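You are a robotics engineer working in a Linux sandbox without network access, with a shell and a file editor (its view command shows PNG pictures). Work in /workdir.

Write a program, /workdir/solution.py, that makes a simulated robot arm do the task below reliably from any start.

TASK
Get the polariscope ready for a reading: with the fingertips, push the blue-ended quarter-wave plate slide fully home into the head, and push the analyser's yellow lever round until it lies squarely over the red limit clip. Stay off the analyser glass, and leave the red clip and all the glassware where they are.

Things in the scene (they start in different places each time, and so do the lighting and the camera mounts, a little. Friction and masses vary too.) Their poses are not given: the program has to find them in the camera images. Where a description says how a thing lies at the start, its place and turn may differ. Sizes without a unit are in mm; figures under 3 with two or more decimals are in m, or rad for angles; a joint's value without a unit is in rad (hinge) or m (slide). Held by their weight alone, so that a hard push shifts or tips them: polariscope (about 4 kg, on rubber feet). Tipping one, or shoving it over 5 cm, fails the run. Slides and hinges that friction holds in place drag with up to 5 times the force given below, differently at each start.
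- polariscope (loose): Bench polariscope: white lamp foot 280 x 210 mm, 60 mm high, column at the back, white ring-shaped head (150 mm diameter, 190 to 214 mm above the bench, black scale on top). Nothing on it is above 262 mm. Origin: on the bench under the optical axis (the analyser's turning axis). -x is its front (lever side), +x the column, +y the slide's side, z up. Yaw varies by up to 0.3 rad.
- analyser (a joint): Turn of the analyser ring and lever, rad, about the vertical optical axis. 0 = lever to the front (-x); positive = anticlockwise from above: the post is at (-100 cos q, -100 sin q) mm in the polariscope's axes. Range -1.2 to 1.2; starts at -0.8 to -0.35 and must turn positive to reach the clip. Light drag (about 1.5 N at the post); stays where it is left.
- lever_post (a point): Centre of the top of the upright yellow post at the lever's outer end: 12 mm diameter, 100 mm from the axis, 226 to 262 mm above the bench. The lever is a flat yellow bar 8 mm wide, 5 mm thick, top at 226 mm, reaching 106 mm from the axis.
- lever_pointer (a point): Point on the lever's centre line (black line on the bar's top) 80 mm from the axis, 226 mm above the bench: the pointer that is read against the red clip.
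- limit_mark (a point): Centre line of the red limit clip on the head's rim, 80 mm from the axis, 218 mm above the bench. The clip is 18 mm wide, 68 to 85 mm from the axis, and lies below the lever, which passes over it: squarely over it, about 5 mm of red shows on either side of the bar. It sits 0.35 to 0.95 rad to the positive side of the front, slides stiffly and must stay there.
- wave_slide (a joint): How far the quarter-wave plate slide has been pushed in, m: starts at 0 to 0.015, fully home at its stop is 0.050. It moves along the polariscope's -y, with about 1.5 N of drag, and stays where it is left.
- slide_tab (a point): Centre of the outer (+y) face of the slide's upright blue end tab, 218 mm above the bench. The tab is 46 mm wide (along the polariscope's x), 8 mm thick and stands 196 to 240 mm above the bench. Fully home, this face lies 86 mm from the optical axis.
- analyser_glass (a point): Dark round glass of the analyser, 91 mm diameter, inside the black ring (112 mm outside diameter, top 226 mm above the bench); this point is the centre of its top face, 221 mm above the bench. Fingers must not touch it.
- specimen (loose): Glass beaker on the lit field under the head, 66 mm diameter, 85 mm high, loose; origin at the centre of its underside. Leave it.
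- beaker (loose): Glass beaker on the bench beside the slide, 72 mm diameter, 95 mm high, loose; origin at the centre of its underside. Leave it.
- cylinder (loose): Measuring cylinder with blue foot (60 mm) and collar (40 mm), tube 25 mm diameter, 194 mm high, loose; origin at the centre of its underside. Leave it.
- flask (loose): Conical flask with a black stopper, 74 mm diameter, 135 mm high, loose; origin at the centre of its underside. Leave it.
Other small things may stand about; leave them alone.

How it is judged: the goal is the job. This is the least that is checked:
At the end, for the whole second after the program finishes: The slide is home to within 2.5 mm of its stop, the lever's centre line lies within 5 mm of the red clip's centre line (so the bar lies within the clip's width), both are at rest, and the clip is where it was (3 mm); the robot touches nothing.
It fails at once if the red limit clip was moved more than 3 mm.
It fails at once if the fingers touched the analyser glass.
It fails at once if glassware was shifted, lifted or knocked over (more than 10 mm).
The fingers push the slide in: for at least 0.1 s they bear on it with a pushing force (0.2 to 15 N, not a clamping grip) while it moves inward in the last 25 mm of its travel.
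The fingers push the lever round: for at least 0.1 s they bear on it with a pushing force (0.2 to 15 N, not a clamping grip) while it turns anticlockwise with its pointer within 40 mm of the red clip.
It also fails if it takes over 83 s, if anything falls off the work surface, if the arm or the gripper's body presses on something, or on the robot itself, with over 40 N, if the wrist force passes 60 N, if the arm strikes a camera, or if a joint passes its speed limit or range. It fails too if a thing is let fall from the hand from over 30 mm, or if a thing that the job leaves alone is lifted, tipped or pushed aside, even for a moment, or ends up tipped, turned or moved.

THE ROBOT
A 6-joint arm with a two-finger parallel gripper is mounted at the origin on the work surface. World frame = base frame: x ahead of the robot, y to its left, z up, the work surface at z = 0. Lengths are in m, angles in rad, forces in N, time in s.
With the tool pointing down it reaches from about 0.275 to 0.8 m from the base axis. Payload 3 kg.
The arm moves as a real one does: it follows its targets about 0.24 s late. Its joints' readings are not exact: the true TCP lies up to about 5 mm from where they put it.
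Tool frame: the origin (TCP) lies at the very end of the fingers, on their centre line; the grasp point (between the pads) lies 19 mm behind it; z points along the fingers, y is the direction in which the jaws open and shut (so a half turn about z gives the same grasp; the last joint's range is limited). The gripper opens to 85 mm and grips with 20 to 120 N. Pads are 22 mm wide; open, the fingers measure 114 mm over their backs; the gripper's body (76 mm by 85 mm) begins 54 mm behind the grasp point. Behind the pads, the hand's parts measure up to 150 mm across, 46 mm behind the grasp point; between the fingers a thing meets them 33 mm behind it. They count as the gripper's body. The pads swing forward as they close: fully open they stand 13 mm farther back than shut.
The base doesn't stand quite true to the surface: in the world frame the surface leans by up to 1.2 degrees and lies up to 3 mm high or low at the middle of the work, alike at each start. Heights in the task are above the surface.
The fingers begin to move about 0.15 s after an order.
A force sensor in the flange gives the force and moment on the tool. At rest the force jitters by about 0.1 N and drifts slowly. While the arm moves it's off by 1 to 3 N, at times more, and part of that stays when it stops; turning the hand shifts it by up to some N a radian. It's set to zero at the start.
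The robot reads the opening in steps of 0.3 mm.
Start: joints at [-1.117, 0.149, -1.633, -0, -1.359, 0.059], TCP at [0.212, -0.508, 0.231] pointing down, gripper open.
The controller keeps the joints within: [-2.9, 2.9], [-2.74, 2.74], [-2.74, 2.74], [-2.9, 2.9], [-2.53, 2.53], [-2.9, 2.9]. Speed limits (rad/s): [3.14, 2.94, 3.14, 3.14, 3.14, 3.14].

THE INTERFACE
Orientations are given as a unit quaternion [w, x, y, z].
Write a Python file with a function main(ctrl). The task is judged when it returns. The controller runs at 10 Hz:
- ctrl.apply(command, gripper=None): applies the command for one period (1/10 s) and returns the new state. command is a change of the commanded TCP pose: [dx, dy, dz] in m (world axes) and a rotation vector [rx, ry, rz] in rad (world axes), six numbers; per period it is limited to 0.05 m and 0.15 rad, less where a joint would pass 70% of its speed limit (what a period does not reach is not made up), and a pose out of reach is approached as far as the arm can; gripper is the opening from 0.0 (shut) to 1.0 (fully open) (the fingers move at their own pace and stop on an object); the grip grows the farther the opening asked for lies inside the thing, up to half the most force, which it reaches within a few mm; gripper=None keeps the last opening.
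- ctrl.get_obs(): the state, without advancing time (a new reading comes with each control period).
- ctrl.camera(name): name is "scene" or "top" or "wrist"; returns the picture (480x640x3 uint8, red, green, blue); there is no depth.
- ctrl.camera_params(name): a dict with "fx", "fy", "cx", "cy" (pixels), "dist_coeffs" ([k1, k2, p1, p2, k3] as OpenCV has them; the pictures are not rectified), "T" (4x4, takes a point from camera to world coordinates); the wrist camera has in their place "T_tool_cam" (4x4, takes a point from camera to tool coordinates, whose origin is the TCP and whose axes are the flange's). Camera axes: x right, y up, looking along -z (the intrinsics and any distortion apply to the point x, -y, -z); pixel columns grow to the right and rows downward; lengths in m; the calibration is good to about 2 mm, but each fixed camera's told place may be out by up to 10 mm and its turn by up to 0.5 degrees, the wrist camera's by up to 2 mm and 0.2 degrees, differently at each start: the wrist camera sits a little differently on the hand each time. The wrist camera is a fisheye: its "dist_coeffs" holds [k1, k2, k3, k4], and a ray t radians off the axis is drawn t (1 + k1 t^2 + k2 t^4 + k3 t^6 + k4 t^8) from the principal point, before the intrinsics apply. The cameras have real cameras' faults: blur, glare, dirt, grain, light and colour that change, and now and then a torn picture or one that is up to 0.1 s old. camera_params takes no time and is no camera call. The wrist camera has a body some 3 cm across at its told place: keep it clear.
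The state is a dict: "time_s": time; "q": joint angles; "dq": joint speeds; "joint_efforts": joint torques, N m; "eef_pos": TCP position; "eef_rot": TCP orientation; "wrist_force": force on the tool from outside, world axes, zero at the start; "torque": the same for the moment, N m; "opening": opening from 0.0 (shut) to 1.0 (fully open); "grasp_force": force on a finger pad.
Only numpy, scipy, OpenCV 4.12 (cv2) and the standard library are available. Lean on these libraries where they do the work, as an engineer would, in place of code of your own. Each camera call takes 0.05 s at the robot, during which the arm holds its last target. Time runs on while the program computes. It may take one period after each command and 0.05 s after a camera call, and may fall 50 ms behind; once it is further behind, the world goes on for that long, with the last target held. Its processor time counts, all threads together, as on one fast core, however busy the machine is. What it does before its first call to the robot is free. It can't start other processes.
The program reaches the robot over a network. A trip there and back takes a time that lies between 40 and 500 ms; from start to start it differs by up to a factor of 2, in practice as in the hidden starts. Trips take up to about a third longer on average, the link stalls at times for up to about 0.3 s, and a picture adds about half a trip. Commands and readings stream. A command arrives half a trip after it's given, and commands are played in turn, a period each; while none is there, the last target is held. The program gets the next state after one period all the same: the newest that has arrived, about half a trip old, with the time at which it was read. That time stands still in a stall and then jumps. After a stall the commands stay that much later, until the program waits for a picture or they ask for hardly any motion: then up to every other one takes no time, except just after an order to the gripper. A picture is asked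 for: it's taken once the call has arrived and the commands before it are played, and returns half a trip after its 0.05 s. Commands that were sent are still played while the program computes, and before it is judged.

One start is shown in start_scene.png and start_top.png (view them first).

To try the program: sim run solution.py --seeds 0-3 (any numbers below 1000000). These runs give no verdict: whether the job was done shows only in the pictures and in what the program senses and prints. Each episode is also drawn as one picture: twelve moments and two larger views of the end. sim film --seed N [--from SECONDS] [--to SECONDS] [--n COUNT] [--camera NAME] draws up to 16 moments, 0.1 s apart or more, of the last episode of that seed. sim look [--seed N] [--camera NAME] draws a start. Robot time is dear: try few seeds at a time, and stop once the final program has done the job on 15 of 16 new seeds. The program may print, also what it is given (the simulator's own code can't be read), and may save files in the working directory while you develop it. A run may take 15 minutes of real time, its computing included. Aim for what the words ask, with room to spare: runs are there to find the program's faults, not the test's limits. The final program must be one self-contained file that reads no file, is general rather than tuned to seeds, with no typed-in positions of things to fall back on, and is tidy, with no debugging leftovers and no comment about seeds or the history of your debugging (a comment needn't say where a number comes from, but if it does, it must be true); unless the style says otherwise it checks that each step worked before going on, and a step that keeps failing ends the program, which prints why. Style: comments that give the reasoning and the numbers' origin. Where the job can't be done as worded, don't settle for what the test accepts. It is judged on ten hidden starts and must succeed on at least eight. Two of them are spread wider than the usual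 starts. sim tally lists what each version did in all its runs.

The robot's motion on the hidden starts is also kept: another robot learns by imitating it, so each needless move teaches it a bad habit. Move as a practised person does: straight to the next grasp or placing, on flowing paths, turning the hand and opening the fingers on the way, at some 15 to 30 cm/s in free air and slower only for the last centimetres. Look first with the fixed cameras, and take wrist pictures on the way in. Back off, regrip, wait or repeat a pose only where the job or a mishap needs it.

View /workdir/start_scene.png

View /workdir/start_top.png

```bash
cd /workdir; ls -la; sim --help; sim run --help; sim look --help; nproc; python3 -V
```

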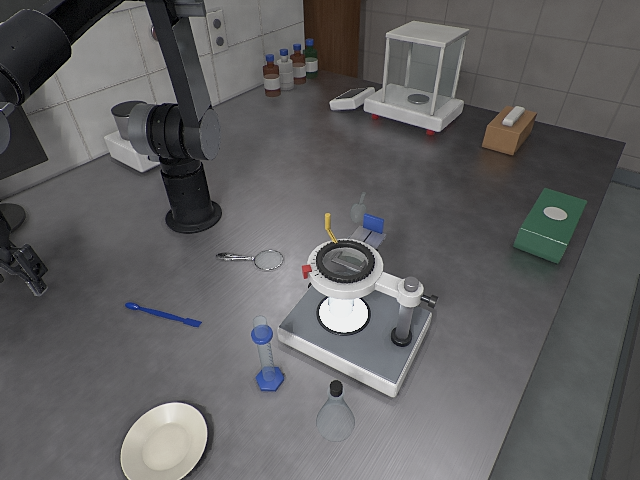

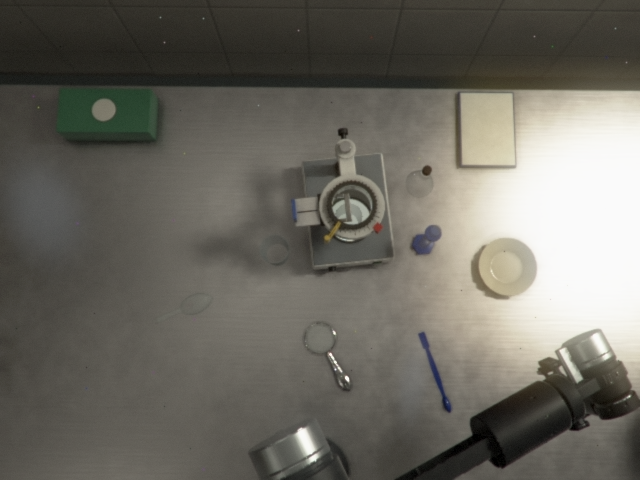

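```text
total 736
drwxr-xr-x  3 agent agent   4096 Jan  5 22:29 .
drwxr-xr-x 23 root  root    4096 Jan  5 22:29 ..
drwxr-xr-x  2 agent agent   4096 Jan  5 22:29 pics
-rw-r--r--  1 agent agent 405145 Jan  1  1970 start_scene.png
-rw-r--r--  1 agent agent 334302 Jan  1  1970 start_top.png
usage: sim [-h] {run,look,film,tally} ...

positional arguments:
  {run,look,film,tally}

options:
  -h, --help            show this help message and exit
usage: sim run [-h] [--seeds SEEDS] [--film] program

positional arguments:
  program

options:
  -h, --help     show this help message and exit
  --seeds SEEDS
  --film
usage: sim look [-h] [--seed SEED] [--camera CAMERA]

options:
  -h, --help       show this help message and exit
  --seed SEED
  --camera CAMERA
4
Python 3.13.15
```

```bash
cd /workdir; mkdir -p d; cat > grab.py <<'E'
import numpy as np, cv2, pickle, time
def main(ctrl):
    o=ctrl.get_obs(); D={'obs':o}
    for n in ['scene','top','wrist']:
        D[n]=ctrl.camera(n); D[n+'_p']=ctrl.camera_params(n); print(n,ctrl.get_obs()['time_s'])
    np.set_printoptions(precision=4,suppress=True)
    print(o)
    for n in ['scene','top','wrist']: print(D[n+'_p'])
    pickle.dump(D,open('d/s_%d.pkl'%(int(D['top'].sum())),'wb'))
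E
sim run grab.py --seeds 0-1; ls d pics
```

```text
seed 0: ran (2.84 s)
  peaks (forces smoothed over 0.04 s; joint_speed as a share of its limit): {'wrist_N': 0.02, 'joint_speed': 0.0}
  printed:
    scene 0.3583
    top 0.8833
    wrist 1.3833
    {'time_s': 0.0, 'q': array([-1.1171,  0.1496, -1.6335,  0.0001, -1.3595,  0.0588]), 'dq': array([ 0.0017, -0.0009, -0.0026, -0.0013, -0.0029,  0.0004]), 'joint_efforts': array([ -0.1954, -24.8337,  25.4626,  -0.7136,   0.025 ,   0.0056]), 'eef_pos': array([ 0.2115, -0.5075,  0.2308]), 'eef_rot': array([-0.0003,  0.8321, -0.5547, -0.0004]), 'wrist_force': array([0., 0., 0.]), 'torque': array([-0.0001, -0.0009,  0.0006]), 'grasp_force': 0.0, 'opening': 1.0002927400468384}
    {'fx': 412.17999999999995, 'fy': 412.17999999999995, 'cx': 319.5, 'cy': 239.5, 'dist_coeffs': array([-0.,  0.,  0.,  0.,  0.]), 'T': array([[ 0.8039, -0.4021,  0.4383,  0.9264],
           [ 0.5947,  0.5284, -0.6059, -0.6133],
           [ 0.012 ,  0.7478,  0.6639,  0.7874],
           [ 0.    ,  0.    ,  0.    ,  1.    ]])}
    {'fx': 608.5333333333333, 'fy': 608.5333333333333, 'cx': 325.76666666666665, 'cy': 255.5, 'dist_coeffs': array([-0.0007,  0.    ,  0.    ,  0.    ,  0.    ]), 'T': array([[ 0.0081,  0.9879, -0.155 ,  0.309 ],
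           [-0.9998,  0.0054, -0.0175, -0.0656],
           [-0.0164,  0.1551,  0.9878,  1.543 ],
           [ 0.    ,  0.    ,  0.    ,  1.    ]])}
    {'fx': 247.98000000000002, 'fy': 248.108, 'cx': 318.444, 'cy': 239.408, 'dist_coeffs': array([-0.0232,  0.0014, -0.0012, -0.0002]), 'T_tool_cam': array([[-0.0007,  0.9479,  0.3186,  0.0817],
           [ 1.    ,  0.0008, -0.0002, -0.008 ],
           [-0.0004,  0.3186, -0.9479, -0.1435],
           [ 0.    ,  0.    ,  0.    ,  1.    ]])}
seed 1: ran (2.66 s)
  peaks (forces smoothed over 0.04 s; joint_speed as a share of its limit): {'wrist_N': 0.02, 'joint_speed': 0.0}
  printed:
    scene 0.3083
    top 0.775
    wrist 1.225
    {'time_s': 0.0, 'q': array([-1.1171,  0.1496, -1.6335,  0.0001, -1.3595,  0.0589]), 'dq': array([-0.0004,  0.0006, -0.0022, -0.0002,  0.0028,  0.003 ]), 'joint_efforts': array([ -0.1924, -24.8521,  25.4695,  -0.7115,   0.0405,   0.0131]), 'eef_pos': array([ 0.2115, -0.5075,  0.2307]), 'eef_rot': array([-0.0003,  0.832 , -0.5547, -0.0004]), 'wrist_force': array([0., 0., 0.]), 'torque': array([0.0106, 0.007 , 0.004 ]), 'grasp_force': 0.0, 'opening': 1.0002927400468384}
    {'fx': 412.17999999999995, 'fy': 412.17999999999995, 'cx': 319.5, 'cy': 239.5, 'dist_coeffs': array([-0.,  0.,  0.,  0.,  0.]), 'T': array([[ 0.8281, -0.3864,  0.4061,  0.9122],
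           [ 0.5606,  0.5768, -0.5942, -0.5914],
           [-0.0046,  0.7197,  0.6943,  0.7845],
           [ 0.    ,  0.    ,  0.    ,  1.    ]])}
    {'fx': 608.5333333333333, 'fy': 608.5333333333333, 'cx': 325.76666666666665, 'cy': 255.5, 'dist_coeffs': array([-0.0007,  0.    ,  0.    ,  0.    ,  0.    ]), 'T': array([[ 0.0144,  0.987 , -0.1598,  0.3033],
           [-0.9999,  0.0145, -0.0003, -0.043 ],
           [ 0.002 ,  0.1598,  0.9871,  1.5221],
           [ 0.    ,  0.    ,  0.    ,  1.    ]])}
    {'fx': 247.98000000000002, 'fy': 248.108, 'cx': 318.444, 'cy': 239.408, 'dist_coeffs': array([-0.0232,  0.0014, -0.0012, -0.0002]), 'T_tool_cam': array([[-0.0007,  0.9479,  0.3186,  0.0817],
           [ 1.    ,  0.0008, -0.0002, -0.008 ],
           [-0.0004,  0.3186, -0.9479, -0.1435],
           [ 0.    ,  0.    ,  0.    ,  1.    ]])}
2 run
d:
s_78834131.pkl
s_97982758.pkl

pics:
```

```bash
cd /workdir; for s in 2 3 4 5 6 7 8 9; do sim look --seed $s --camera top;  sim look --seed $s --camera scene; done; sim look --seed 2 --camera wrist; ls -la pics . ; sim tally
```

```text
picture: /workdir/pics/look_1.png
picture: /workdir/pics/look_2.png
picture: /workdir/pics/look_3.png
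picture: /workdir/pics/look_4.png
picture: /workdir/pics/look_5.png
picture: /workdir/pics/look_6.png
picture: /workdir/pics/look_7.png
picture: /workdir/pics/look_8.png
picture: /workdir/pics/look_9.png
picture: /workdir/pics/look_10.png
picture: /workdir/pics/look_11.png
picture: /workdir/pics/look_12.png
picture: /workdir/pics/look_13.png
picture: /workdir/pics/look_14.png
picture: /workdir/pics/look_15.png
picture: /workdir/pics/look_16.png
picture: /workdir/pics/look_17.png
.:
total 744
drwxr-xr-x  4 agent agent   4096 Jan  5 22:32 .
drwxr-xr-x 23 root  root    4096 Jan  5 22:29 ..
drwxr-xr-x  2 agent agent   4096 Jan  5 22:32 d
-rw-r--r--  1 agent agent    406 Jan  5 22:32 grab.py
drwxr-xr-x  2 agent agent   4096 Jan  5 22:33 pics
-rw-r--r--  1 agent agent 405145 Jan  1  1970 start_scene.png
-rw-r--r--  1 agent agent 334302 Jan  1  1970 start_top.png

pics:
total 6776
drwxr-xr-x 2 agent agent   4096 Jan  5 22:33 .
drwxr-xr-x 4 agent agent   4096 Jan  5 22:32 ..
-rw-r--r-- 1 agent agent 381348 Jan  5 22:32 look_1.png
-rw-r--r-- 1 agent agent 539589 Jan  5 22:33 look_10.png
-rw-r--r-- 1 agent agent 347394 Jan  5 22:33 look_11.png
-rw-r--r-- 1 agent agent 388452 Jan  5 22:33 look_12.png
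-rw-r--r-- 1 agent agent 346386 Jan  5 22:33 look_13.png
-rw-r--r-- 1 agent agent 405804 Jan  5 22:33 look_14.png
-rw-r--r-- 1 agent agent 400956 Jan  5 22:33 look_15.png
-rw-r--r-- 1 agent agent 478261 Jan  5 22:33 look_16.png
-rw-r--r-- 1 agent agent 295109 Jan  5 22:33 look_17.png
-rw-r--r-- 1 agent agent 408258 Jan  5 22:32 look_2.png
-rw-r--r-- 1 agent agent 347745 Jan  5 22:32 look_3.png
-rw-r--r-- 1 agent agent 418297 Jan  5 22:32 look_4.png
-rw-r--r-- 1 agent agent 341237 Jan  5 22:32 look_5.png
-rw-r--r-- 1 agent agent 414512 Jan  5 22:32 look_6.png
-rw-r--r-- 1 agent agent 334640 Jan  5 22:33 look_7.png
-rw-r--r-- 1 agent agent 653110 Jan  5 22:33 look_8.png
-rw-r--r-- 1 agent agent 395762 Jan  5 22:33 look_9.png
version 1, grab.py: 2 runs, on seeds 0-1; peak wrist force 0 N, highest fall 0 mm, largest shift of a thing to be left alone 0 mm
The program as it stands hasn't run.
```

```bash
cd /workdir; cat > m.py <<'E'
import cv2,numpy as np
for nm,o in(('top',1),('scene',2)):
    I=[cv2.imread(f'pics/look_{i}.png') for i in range(o,17,2)]+[cv2.imread('pics/look_17.png')]
    cv2.imwrite(f'd/m_{nm}.png',np.vstack([np.hstack(I[i:i+3]) for i in(0,3,6)]))
E
python3 m.py
```

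View /workdir/d/m_top.png

View /workdir/d/m_scene.png

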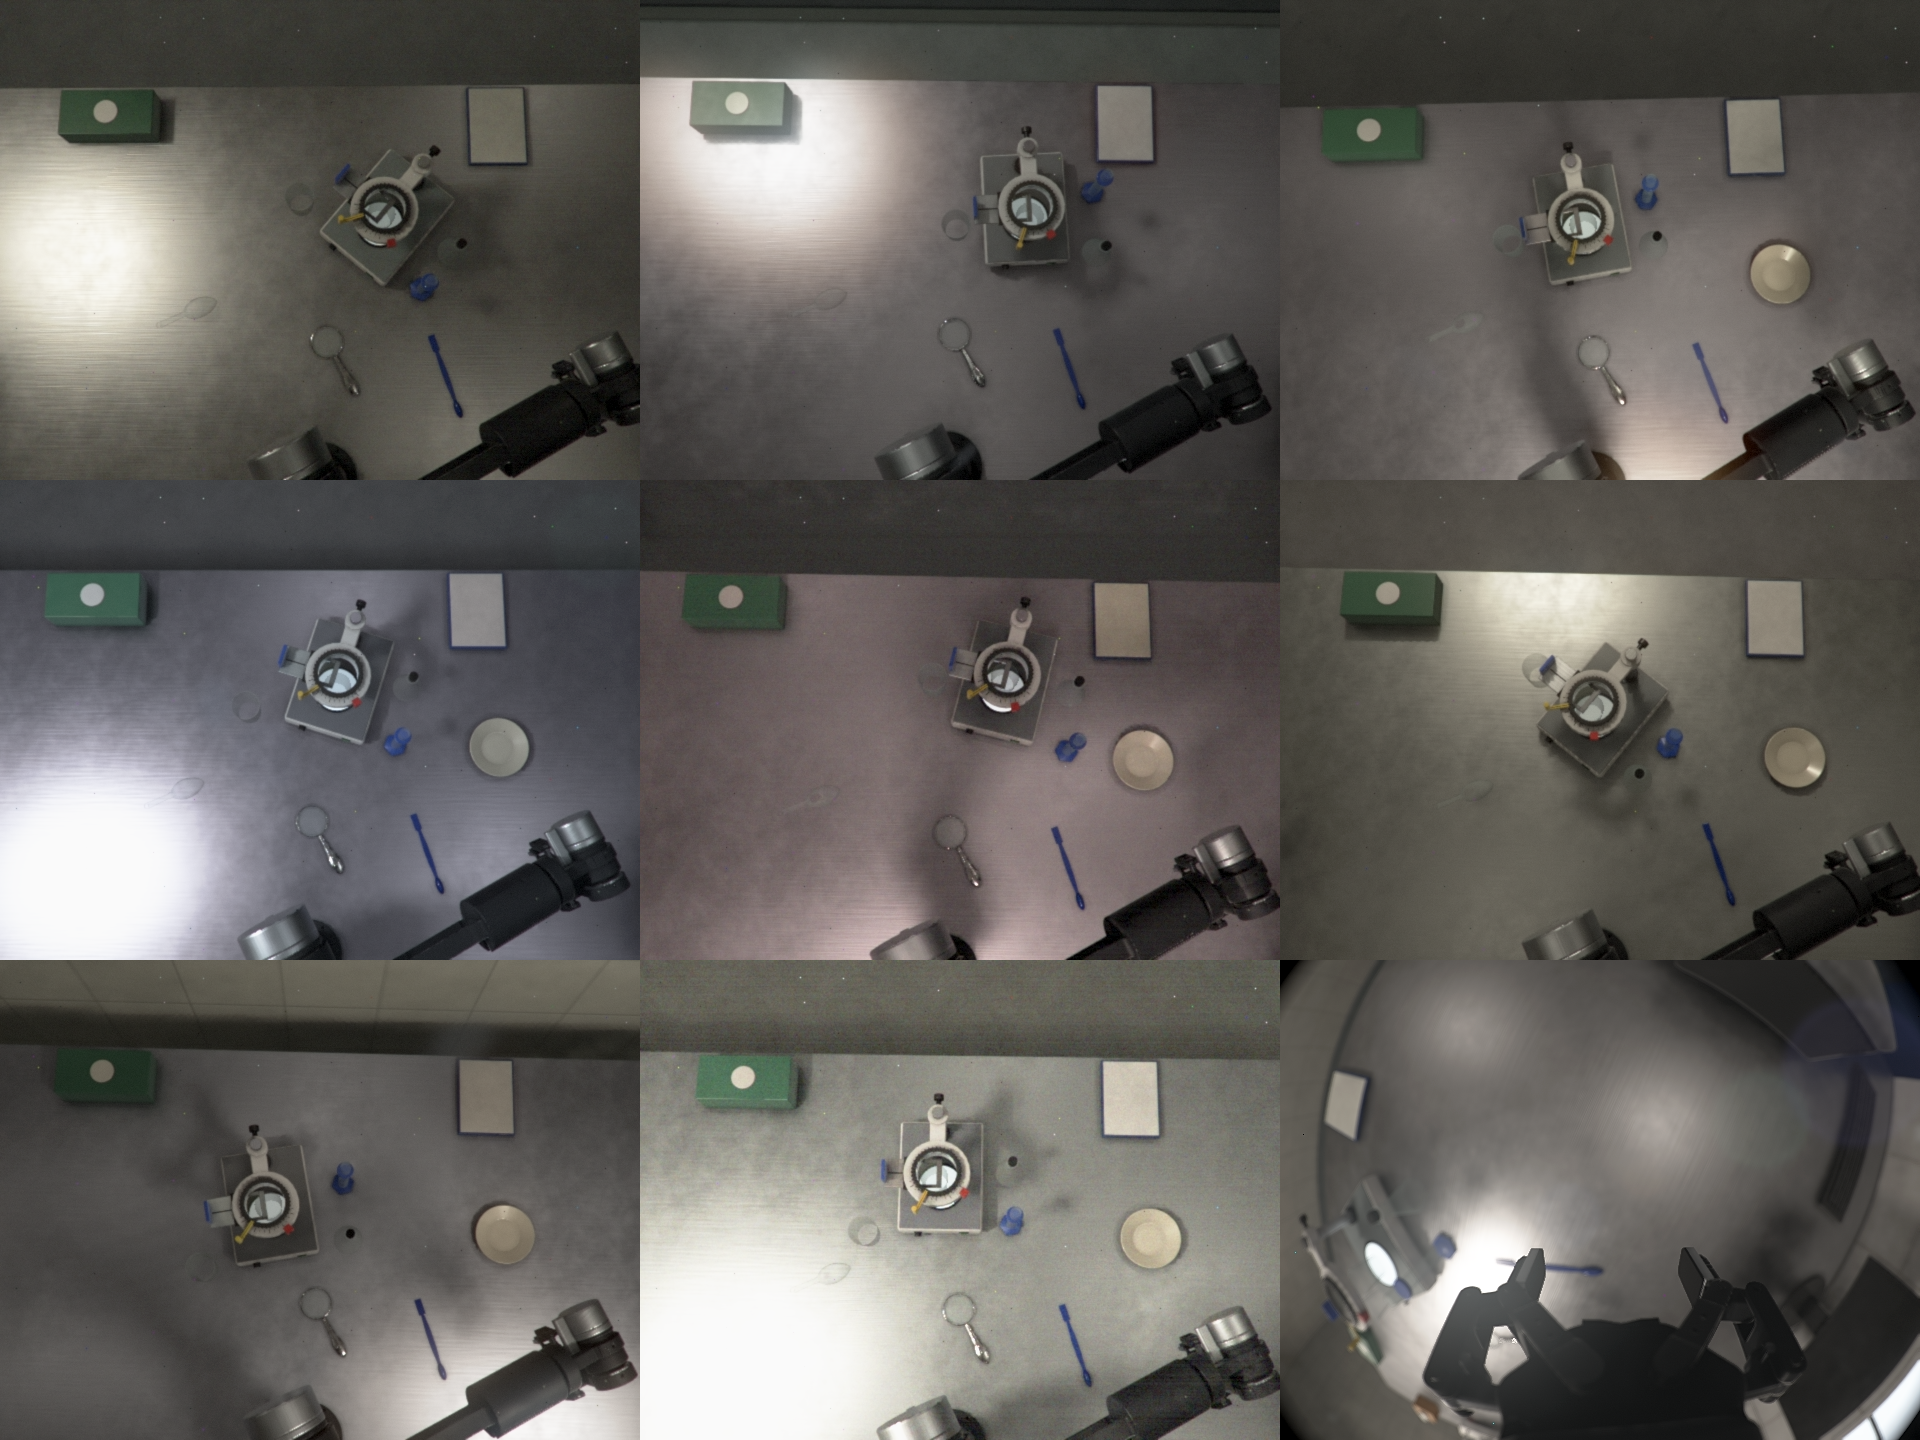

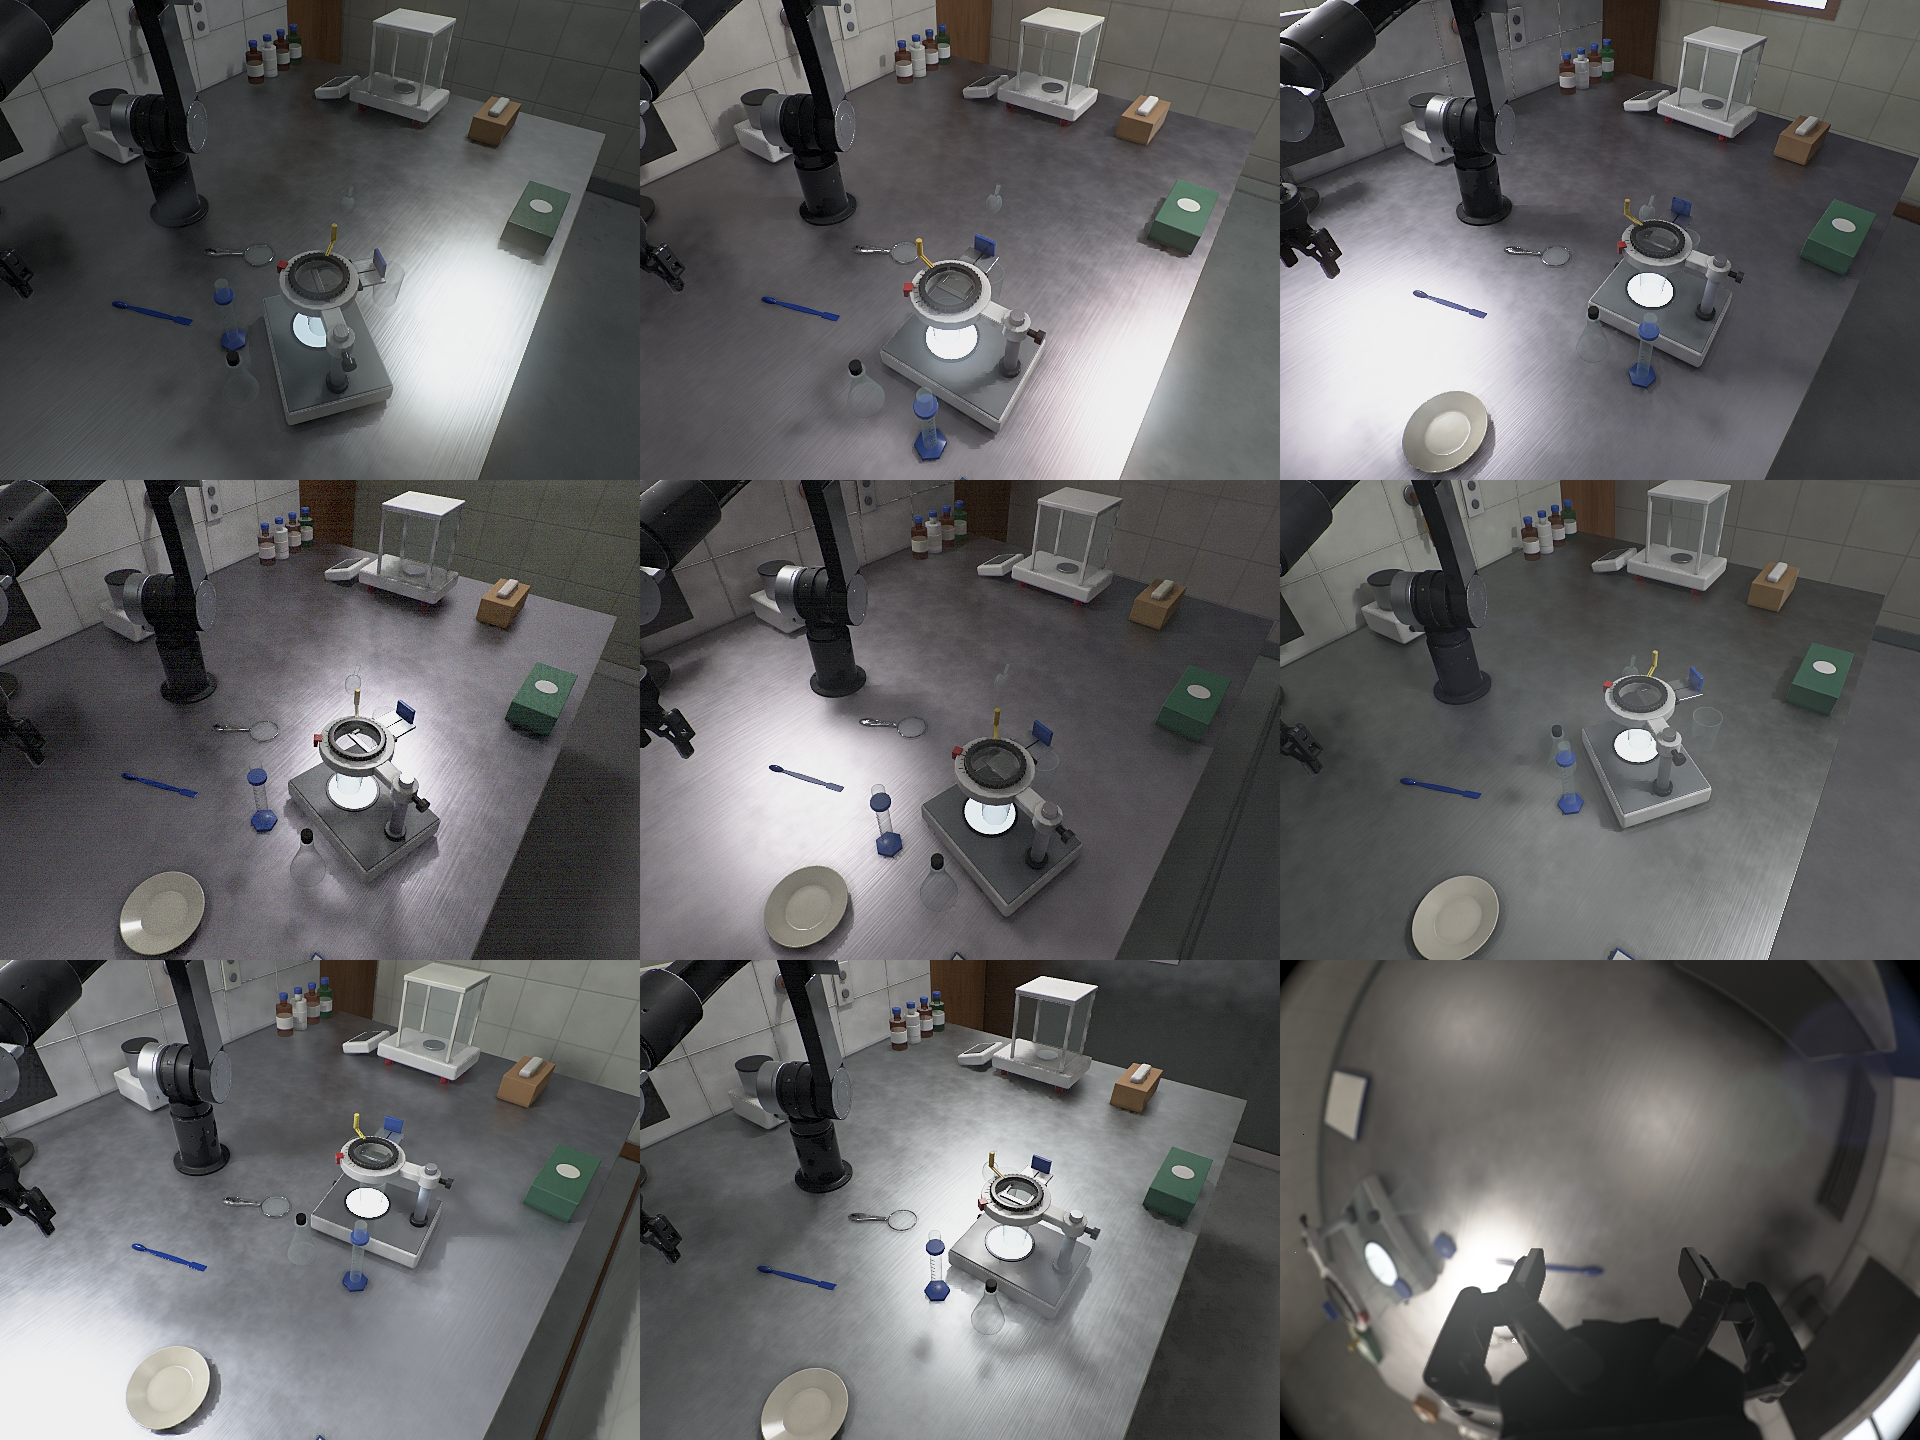

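```bash
cd /workdir; cat > m.py <<'E'
import cv2,numpy as np
def c(i,x,y,r=80): return cv2.resize(cv2.imread(f'pics/look_{i}.png')[y-r:y+r,x-r:x+r],(640,640),interpolation=cv2.INTER_CUBIC)
cv2.imwrite('d/z.png',np.vstack([np.hstack([c(1,385,205),c(11,315,220),c(15,297,205)]),np.hstack([c(2,325,295),c(4,325,300),c(16,385,240)])]))
E
python3 m.py
```

View /workdir/d/z.png

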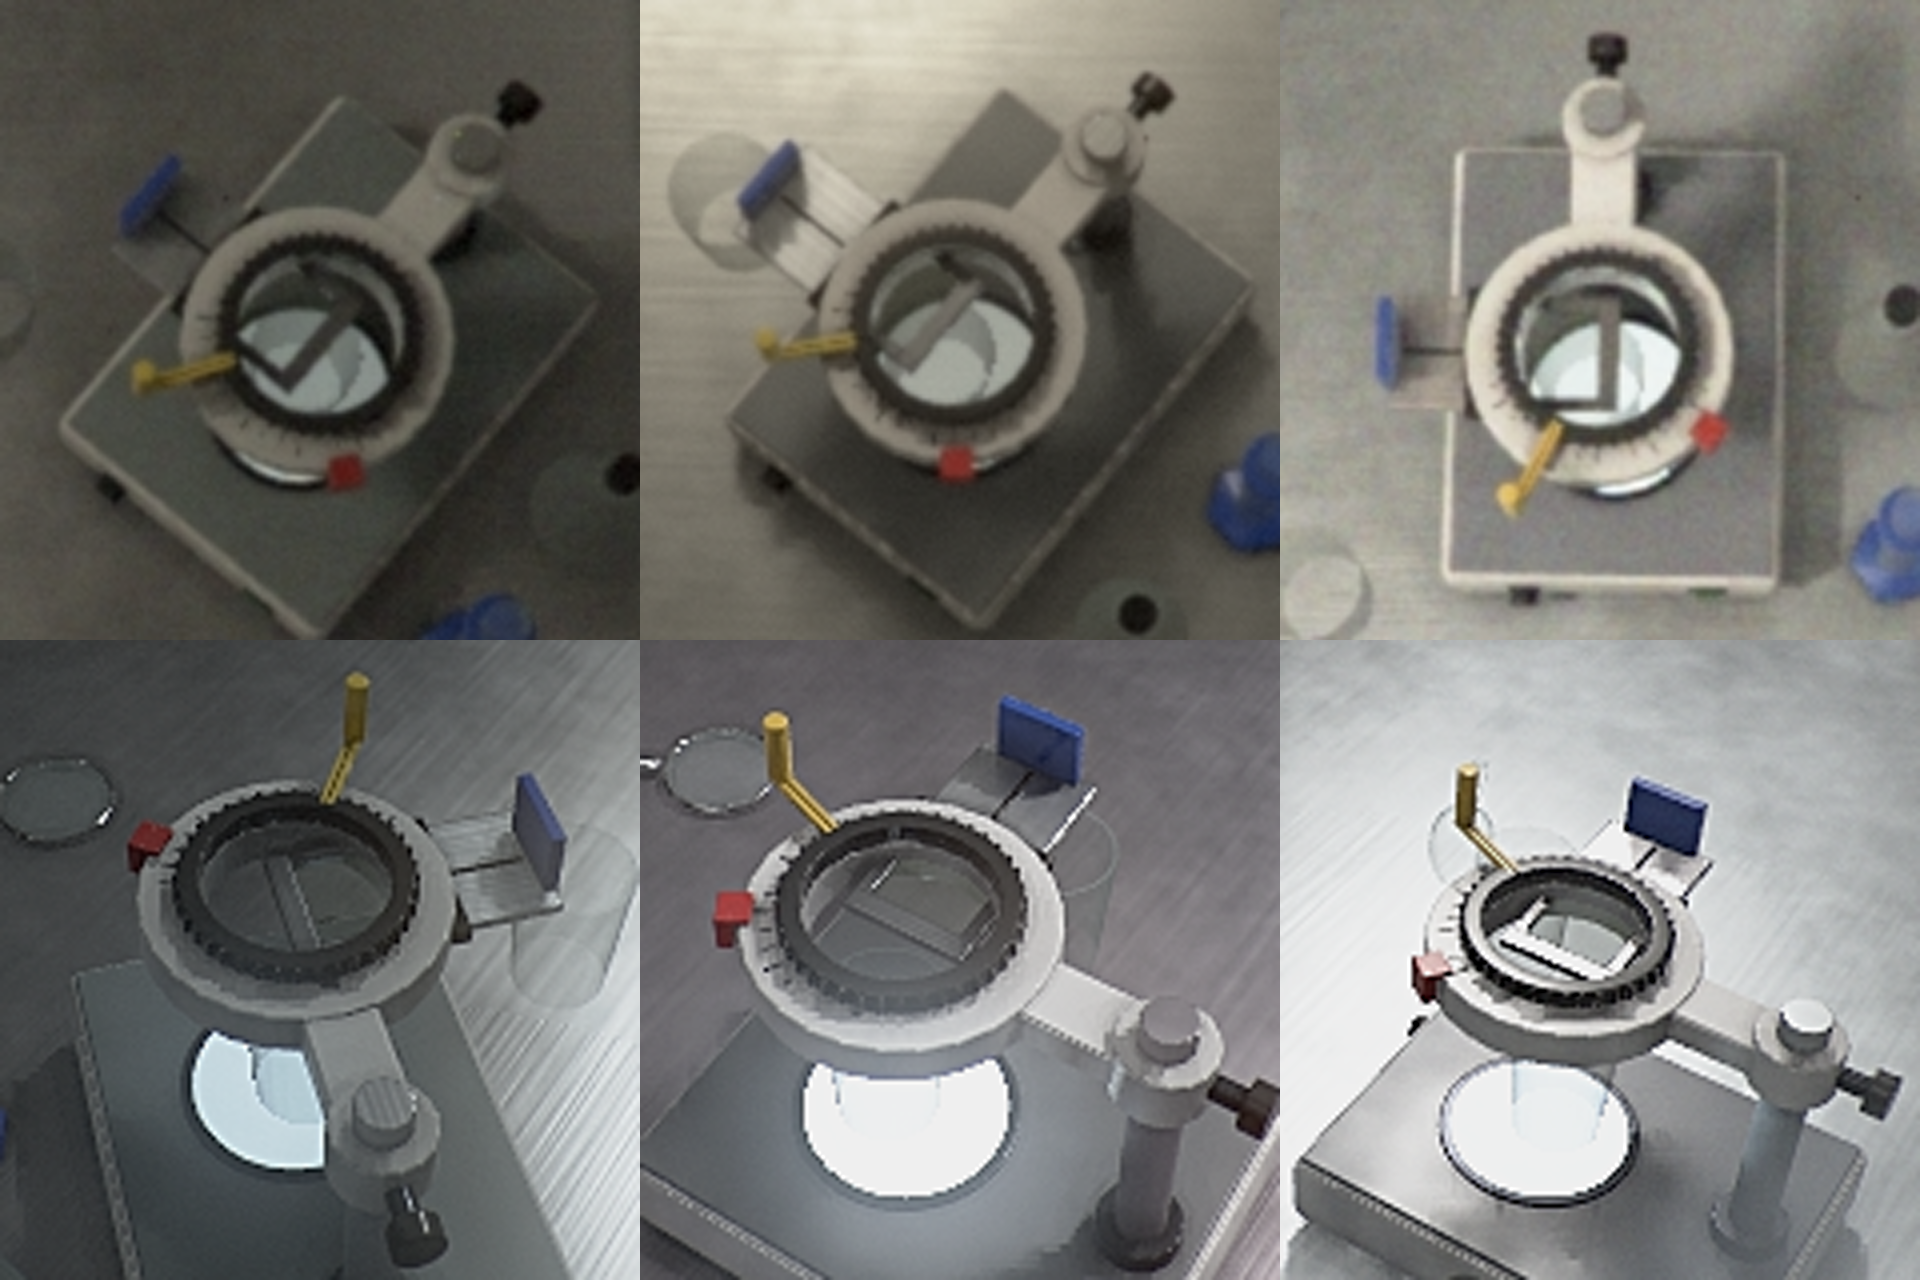

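```bash
cd /workdir; cat > base.py <<'E'
import numpy as np, cv2
from scipy.spatial.transform import Rotation
from scipy.ndimage import gaussian_filter1d, map_coordinates
MM=1e-3
class View:
    def __init__(self,image,params,state=None):
        self.image=image
        self.K=np.array([[params['fx'],0,params['cx']],[0,params['fy'],params['cy']],[0,0,1.]])
        self.dist=np.asarray(params['dist_coeffs'],float)
        self.fisheye='T_tool_cam' in params
        if self.fisheye:
            T=np.eye(4);T[:3,:3]=Rotation.from_quat(np.roll(state['eef_rot'],-1)).as_matrix();T[:3,3]=state['eef_pos']
            T=T@params['T_tool_cam']
        else: T=np.asarray(params['T'])
        self.eye=T[:3,3]; self.axes=T[:3,:3]*[1,-1,-1]
        rgb=image.astype(np.float32)
        s=rgb[::8,::8].reshape(-1,3); s=s[(s.min(1)>30)&(s.max(1)<235)]
        rgb/=np.median(s/s.mean(1,keepdims=True),axis=0)
        self.rgb=rgb
    def project(self,P):
        p=((P.reshape(-1,3)-self.eye)@self.axes)[:,None]
        f=cv2.fisheye.projectPoints if self.fisheye else cv2.projectPoints
        return f(p,np.zeros(3),np.zeros(3),self.K,self.dist)[0].reshape(P.shape[:-1]+(2,))
    def sample(self,uv):
        return cv2.remap(self.rgb,uv.astype(np.float32),None,cv2.INTER_LINEAR,borderMode=cv2.BORDER_REPLICATE)
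def tint(rgb,c):
    r,g,b=np.moveaxis(rgb,-1,0)
    e={'red':r-np.maximum(g,b)-np.abs(g-b),'yellow':np.minimum(r,g)-b,'blue':b-np.maximum(r,g)}[c]
    return e/(rgb.max(-1)+20)
def polar(r,a,z):
    r,a,z=np.broadcast_arrays(r,a,z); return np.stack([r*np.cos(a),r*np.sin(a),z],-1)
def wrap(a): return (a+np.pi)%(2*np.pi)-np.pi
def ring_candidates(v,lo,hi,n=4):
    step=2.5*MM
    xs,ys=(np.arange(lo[i],hi[i],8*step) for i in (0,1))
    X,Y=np.meshgrid(xs,ys,indexing='ij')
    uv=v.project(np.stack([X,Y,np.full_like(X,.22)],-1))
    uv=cv2.resize(uv,None,fx=8,fy=8)
    plan=np.log(v.sample(uv).mean(-1)+10)
    k=np.arange(-30,31)*step; r=np.hypot(*np.meshgrid(k,k))
    dark=(r>.047)&(r<.055); light=(r>.061)&(r<.073)
    sc=cv2.filter2D(plan,-1,(light/light.sum()-dark/dark.sum()).astype(np.float32))
    out=[]
    for _ in range(n):
        _,m,_,(j,i)=cv2.minMaxLoc(sc)
        out.append((np.array([xs[0]+(i-3.5)*step,ys[0]+(j-3.5)*step,0]),m))
        cv2.circle(sc,(j,i),12,-1,-1)
    return out
def bearings(v,c):
    a=np.radians(np.arange(360.))
    def peak(col,r,z,w):
        t=tint(v.sample(v.project(c+polar(np.array(r)[:,None]*MM,a,z))),col)
        return gaussian_filter1d(t,w,axis=1,mode='wrap')
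    R=peak('red',[72,76,80],.218,4).mean(0); Y=peak('yellow',range(62,100,6),.226,2).mean(0)
    rr=np.arange(80,142,3);B=peak('blue',rr,.235,6)
    i,j=np.unravel_index(B.argmax(),B.shape); yaw=wrap(a[j]-np.pi/2)
    return np.array([yaw,wrap(a[Y.argmax()]-np.pi-yaw),wrap(a[R.argmax()]-np.pi-yaw),.132-rr[i]*MM]),np.array([B.max(),Y.max(),R.max()])
E
cat > t1.py <<'E'
from base import *
import pickle,glob,time
np.set_printoptions(precision=3,suppress=True,linewidth=200)
D=[pickle.load(open(f,'rb')) for f in glob.glob('d/s_*')]
L=[(n,d[n],d[n+'_p']) for d in D for n in('top','scene')]+[(n,cv2.imread(f'pics/look_{i+o}.png')[...,::-1],D[0][n+'_p']) for i in range(1,17,2) for o,n in enumerate(('top','scene'))]
for n,im,p in L:
    t=time.time();v=View(im,p);C=ring_candidates(v,(.2,-.5),(.9,.5))
    print(n,C[0][0],np.array([c[1] for c in C]),*bearings(v,C[0][0]),round(time.time()-t,3))
E
python3 t1.py
```

```text
top [ 0.516 -0.011  0.   ] [0.793 0.392 0.33  0.203] [ 0.506 -0.681  0.611  0.013] [0.305 0.303 0.459] 0.03
scene [ 0.531 -0.031  0.   ] [0.786 0.628 0.551 0.551] [ 0.524 -0.716  0.611  0.007] [0.319 0.218 0.262] 0.024
top [ 0.646 -0.094  0.   ] [0.908 0.507 0.383 0.256] [-0.593 -0.768  0.698  0.007] [0.319 0.226 0.44 ] 0.018
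scene [ 0.644 -0.091  0.   ] [0.62  0.465 0.302 0.297] [-0.576 -0.75   0.663  0.001] [0.211 0.109 0.081] 0.017
top [ 0.621 -0.171  0.   ] [0.986 0.56  0.368 0.293] [-0.663 -0.593  0.838  0.01 ] [0.34  0.311 0.453] 0.02
scene [ 0.634 -0.189  0.   ] [0.834 0.381 0.378 0.303] [-0.681 -0.611  0.838  0.013] [0.226 0.299 0.466] 0.019
top [ 0.629 -0.186  0.   ] [0.841 0.427 0.309 0.277] [-2.932  2.635 -2.775  0.01 ] [0.276 0.297 0.426] 0.018
scene [ 0.636 -0.219  0.   ] [0.76  0.642 0.461 0.355] [ 0.052 -0.384  0.489  0.004] [0.33  0.326 0.477] 0.019
top [0.596 0.014 0.   ] [0.763 0.578 0.345 0.208] [-2.862  2.67  -2.496 -0.002] [0.271 0.327 0.388] 0.019
scene [ 0.321 -0.169  0.   ] [0.746 0.7   0.513 0.439] [ 0.873  3.019 -2.339  0.034] [ 0.05  -0.006 -0.011] 0.019
top [ 0.654 -0.069  0.   ] [0.815 0.557 0.349 0.31 ] [-0.279 -0.716  0.838  0.001] [0.281 0.273 0.428] 0.018
scene [ 0.669 -0.114  0.   ] [0.952 0.623 0.545 0.442] [-0.367 -0.663  0.89   0.007] [0.375 0.084 0.282] 0.021
top [ 0.656 -0.131  0.   ] [0.92  0.591 0.349 0.227] [-0.209 -0.785  0.454  0.007] [0.296 0.33  0.45 ] 0.019
scene [ 0.696 -0.166  0.   ] [0.92  0.751 0.654 0.426] [-0.314 -0.75   0.471  0.01 ] [0.322 0.328 0.424] 0.02
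top [ 0.589 -0.014  0.   ] [0.813 0.342 0.338 0.336] [-0.663 -0.733  0.698  0.001] [0.247 0.247 0.46 ] 0.019
scene [0.609 0.001 0.   ] [0.643 0.34  0.288 0.216] [-0.611 -0.75   0.681 -0.005] [0.322 0.272 0.433] 0.019
top [0.541 0.091 0.   ] [0.843 0.451 0.369 0.227] [ 0.192 -0.733  0.559  0.007] [0.305 0.34  0.452] 0.019
scene [0.599 0.079 0.   ] [1.009 0.632 0.523 0.431] [ 0.    -0.646  0.611  0.04 ] [0.354 0.383 0.556] 0.021
top [0.611 0.024 0.   ] [0.897 0.46  0.23  0.221] [ 0.017 -0.471  0.925  0.016] [0.302 0.254 0.439] 0.017
scene [ 0.664 -0.026  0.   ] [0.923 0.805 0.574 0.512] [-0.035 -0.384  1.082  0.028] [0.369 0.18  0.242] 0.02
```

```bash
cd /workdir; python3 - <<'E'
s=open('base.py').read()
s=s.replace("i,j=np.unravel_index(B.argmax(),B.shape)","B=B*(np.abs(wrap(a[Y.argmax()]-a-1.0))<.5);i,j=np.unravel_index(B.argmax(),B.shape)")
open('base.py','w').write(s)
open('ex1.py','w').write(s+'''
import pickle
def main(ctrl):
    np.set_printoptions(precision=4,suppress=True)
    D={'pics':[],'log':[]}
    for n in('top','scene','wrist'): D[n+'_p']=ctrl.camera_params(n)
    D['top']=ctrl.camera('top');D['scene']=ctrl.camera('scene')
    v=View(D['top'],D['top_p']);c=ring_candidates(v,(.2,-.5),(.9,.5))[0][0];b,_=bearings(v,c);print(c,b);D['c']=c;D['b']=b
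    o=ctrl.get_obs();R=Rotation.from_quat(np.roll(o['eef_rot'],-1)).as_matrix()
    cur=np.r_[o['eef_pos'],np.arctan2(R[1,0],R[0,0])]
    def go(t,n):
        nonlocal cur
        a=cur.copy()
        for k in range(1,n+1):
            u=k/n;p=a+(t-a)*(3*u*u-2*u**3);d=p-cur;cur=p
            D['log'].append((cur,ctrl.apply([*d[:3],0,0,d[3]],0.)))
    def P(x,y,z,q=0): return np.r_[c+Rotation.from_euler('z',b[0]).apply([x,y,z]),b[0]+q]
    go(cur+[.02,.03,.08,0],6)
    for t,n in((P(0,.155,.29),35),(P(-.085,.055,.29,-.5),10),(P(-.085,-.055,.29,.6),14)):
        go(t,n);go(t,5);im=ctrl.camera('wrist');D['pics'].append((im,ctrl.get_obs()))
    pickle.dump(D,open('d/e_%d.pkl'%(int(c[0]*1000)),'wb'))
''')
E
sim run ex1.py --seeds 0-2; cat > m.py <<'E'
import cv2,numpy as np,pickle,glob
np.set_printoptions(precision=4,suppress=True,linewidth=200)
D=[pickle.load(open(f,'rb')) for f in sorted(glob.glob('d/e_*'))]
cv2.imwrite('d/z.png',np.vstack([np.hstack([p[0][...,::-1] for p in d['pics']]) for d in D]))
for c,o in D[0]['log'][28:66]: print(round(o['time_s'],3),c,(o['eef_pos']-c[:3])*1000,o['wrist_force'],o['opening'])
print([p[1]['time_s'] for p in D[0]['pics']])
E
python3 m.py
```

View /workdir/d/z.png

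```text
seed 0: ran (11.89 s)
  peaks (forces smoothed over 0.04 s; joint_speed as a share of its limit): {'wrist_N': 0.93, 'joint_speed': 0.4}
  printed:
    [ 0.6462 -0.0938  0.    ] [-0.5934 -0.7679  0.6981  0.007 ]
seed 1: ran (11.59 s)
  peaks (forces smoothed over 0.04 s; joint_speed as a share of its limit): {'wrist_N': 0.94, 'joint_speed': 0.42}
  printed:
    [ 0.5163 -0.0112  0.    ] [ 0.5061 -0.6807  0.6109  0.013 ]
seed 2: ran (11.13 s)
  peaks (forces smoothed over 0.04 s; joint_speed as a share of its limit): {'wrist_N': 0.94, 'joint_speed': 0.41}
  printed:
    [ 0.6162 -0.1462  0.    ] [-0.6981 -0.5934  0.8552  0.01  ]
seed 0 drawn, picture: /workdir/pics/film_5_0.png
seed 1 drawn, picture: /workdir/pics/film_5_1.png
seed 2 drawn, picture: /workdir/pics/film_5_2.png
3 run
3.675 [ 0.3841 -0.0394  0.2956  0.0485] [ -41.9015 -126.2399    5.5926] [ 0.8667  3.0358 -1.3825] 0.0
3.775 [ 0.392  -0.0166  0.2949  0.1121] [ -41.0774 -123.5412    5.5051] [ 2.0083  3.6747 -0.2406] 0.0
3.875 [0.3995 0.005  0.2941 0.1726] [ -40.3462 -119.843     5.5136] [ 1.1935  3.9573 -1.2074] 0.0
3.975 [0.4066 0.0254 0.2934 0.2297] [ -40.4118 -115.2306    6.2056] [ 0.3564  4.1231 -1.6149] 0.0
4.075 [0.4133 0.0444 0.2928 0.2827] [ -41.631  -109.7587    4.991 ] [ 0.9904  5.0857 -0.5709] 0.0
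4.175 [0.4193 0.0617 0.2922 0.3312] [ -40.4807 -103.8431    3.6305] [1.7227 4.2075 0.1025] 0.0
4.267 [0.4247 0.0773 0.2916 0.3748] [-38.702  -98.9496   3.6521] [2.0892 4.453  0.1054] 0.0
4.375 [0.4295 0.091  0.2911 0.413 ] [-35.39   -89.4166   3.5345] [1.8758 4.5663 1.1491] 0.0
4.475 [0.4335 0.1025 0.2907 0.4453] [-32.5195 -80.7855   3.3494] [1.2004 4.8302 0.2137] 0.0
4.575 [0.4367 0.1118 0.2904 0.4712] [-29.2861 -71.3096   3.1609] [2.2789 5.1059 1.1445] 0.0
4.675 [0.4391 0.1186 0.2902 0.4903] [-25.8174 -60.9006   2.8351] [ 1.4686  4.5601 -0.2852] 0.0
4.775 [0.4406 0.1229 0.29   0.5021] [-22.0057 -49.6138   2.4868] [1.2931 5.4857 0.4675] 0.0
4.875 [0.4411 0.1243 0.29   0.5061] [-16.8445 -37.149    2.2725] [1.2705 5.6745 0.4671] 0.0
4.975 [0.4411 0.1243 0.29   0.5061] [-10.868  -25.1213   1.9376] [0.6122 5.4524 0.5395] 0.0
5.075 [0.4411 0.1243 0.29   0.5061] [ -6.5449 -15.5398   1.2244] [ 0.2143  5.9714 -0.2373] 0.0
5.175 [0.4411 0.1243 0.29   0.5061] [-3.6342 -8.6002  0.6488] [0.4363 5.7888 0.1962] 0.0
5.275 [0.4411 0.1243 0.29   0.5061] [-1.8192 -4.2493  0.4684] [ 1.1296  6.0388 -0.1434] 0.0
5.375 [0.4411 0.1243 0.29   0.5061] [-0.9052 -2.058   0.4081] [ 0.4114  5.7677 -0.1631] 0.0
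5.933 [0.4404 0.1207 0.29   0.4921] [0.778  3.3056 0.5651] [0.1447 5.5711 0.173 ] 0.0
6.025 [0.4384 0.1109 0.29   0.4541] [ 2.7959 13.1112  0.5956] [-0.1074  5.5896  0.029 ] 0.0
6.133 [0.4355 0.0965 0.29   0.3981] [ 5.6854 27.5289  0.5884] [0.1751 5.7949 0.333 ] 0.0
6.225 [0.432  0.079  0.29   0.3301] [ 9.209  45.0466  0.6055] [0.1356 5.7774 0.3034] 0.0
6.333 [0.4282 0.06   0.29   0.2561] [13.0084 64.0874  0.5762] [-0.2728  5.9515  0.0978] 0.0
6.433 [0.4243 0.0409 0.29   0.1821] [17.2914 80.0486  0.7323] [1.4944 7.8689 0.0488] 0.0
6.533 [0.4208 0.0234 0.29   0.1141] [19.2284 87.3478  0.5584] [ 1.2109  7.2192 -0.2488] 0.0
6.633 [0.4179 0.009  0.29   0.0581] [19.2821 86.7819  0.4253] [1.6305 6.2971 0.0515] 0.0
6.733 [ 0.416  -0.0008  0.29    0.0201] [18.5989 79.5285  0.7922] [0.7107 4.6491 0.8086] 0.0
6.833 [ 0.4152 -0.0044  0.29    0.0061] [16.054  65.1101  1.0257] [ 0.7772  6.2553 -1.6589] 0.0
6.933 [ 0.4152 -0.0044  0.29    0.0061] [12.5057 47.271   1.0753] [0.3896 5.6159 0.1543] 0.0
7.033 [ 0.4152 -0.0044  0.29    0.0061] [ 9.2187 30.8811  1.1287] [ 1.5619  4.9473 -0.5104] 0.0
7.133 [ 0.4152 -0.0044  0.29    0.0061] [ 6.3152 17.5279  1.2003] [0.9605 5.5039 1.0176] 0.0
7.233 [ 0.4152 -0.0044  0.29    0.0061] [3.5058 8.3131 1.0464] [ 1.6649  4.0333 -0.5137] 0.0
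7.333 [ 0.4152 -0.0044  0.29    0.0061] [1.9427 3.4915 0.8575] [1.2453 4.5242 0.3542] 0.0
7.9 [ 0.416  -0.0058  0.29    0.0222] [-0.587   1.3027  0.5837] [1.8666 4.7127 0.2845] 0.0
8.0 [ 0.4182 -0.0097  0.29    0.0671] [-2.7923  5.1804  0.6051] [1.9935 4.7244 0.5432] 0.0
8.1 [ 0.4215 -0.0157  0.29    0.136 ] [-6.1571 11.1566  0.5904] [1.957  4.5571 0.561 ] 0.0
8.2 [ 0.4258 -0.0234  0.29    0.2242] [-10.4537  18.7477   0.5571] [2.1169 4.9775 0.2665] 0.0
8.3 [ 0.4308 -0.0324  0.29    0.3268] [-15.4033  26.9305   0.6063] [1.3788 4.7771 0.7076] 0.0
[5.8333, 7.8, 10.1583]
```

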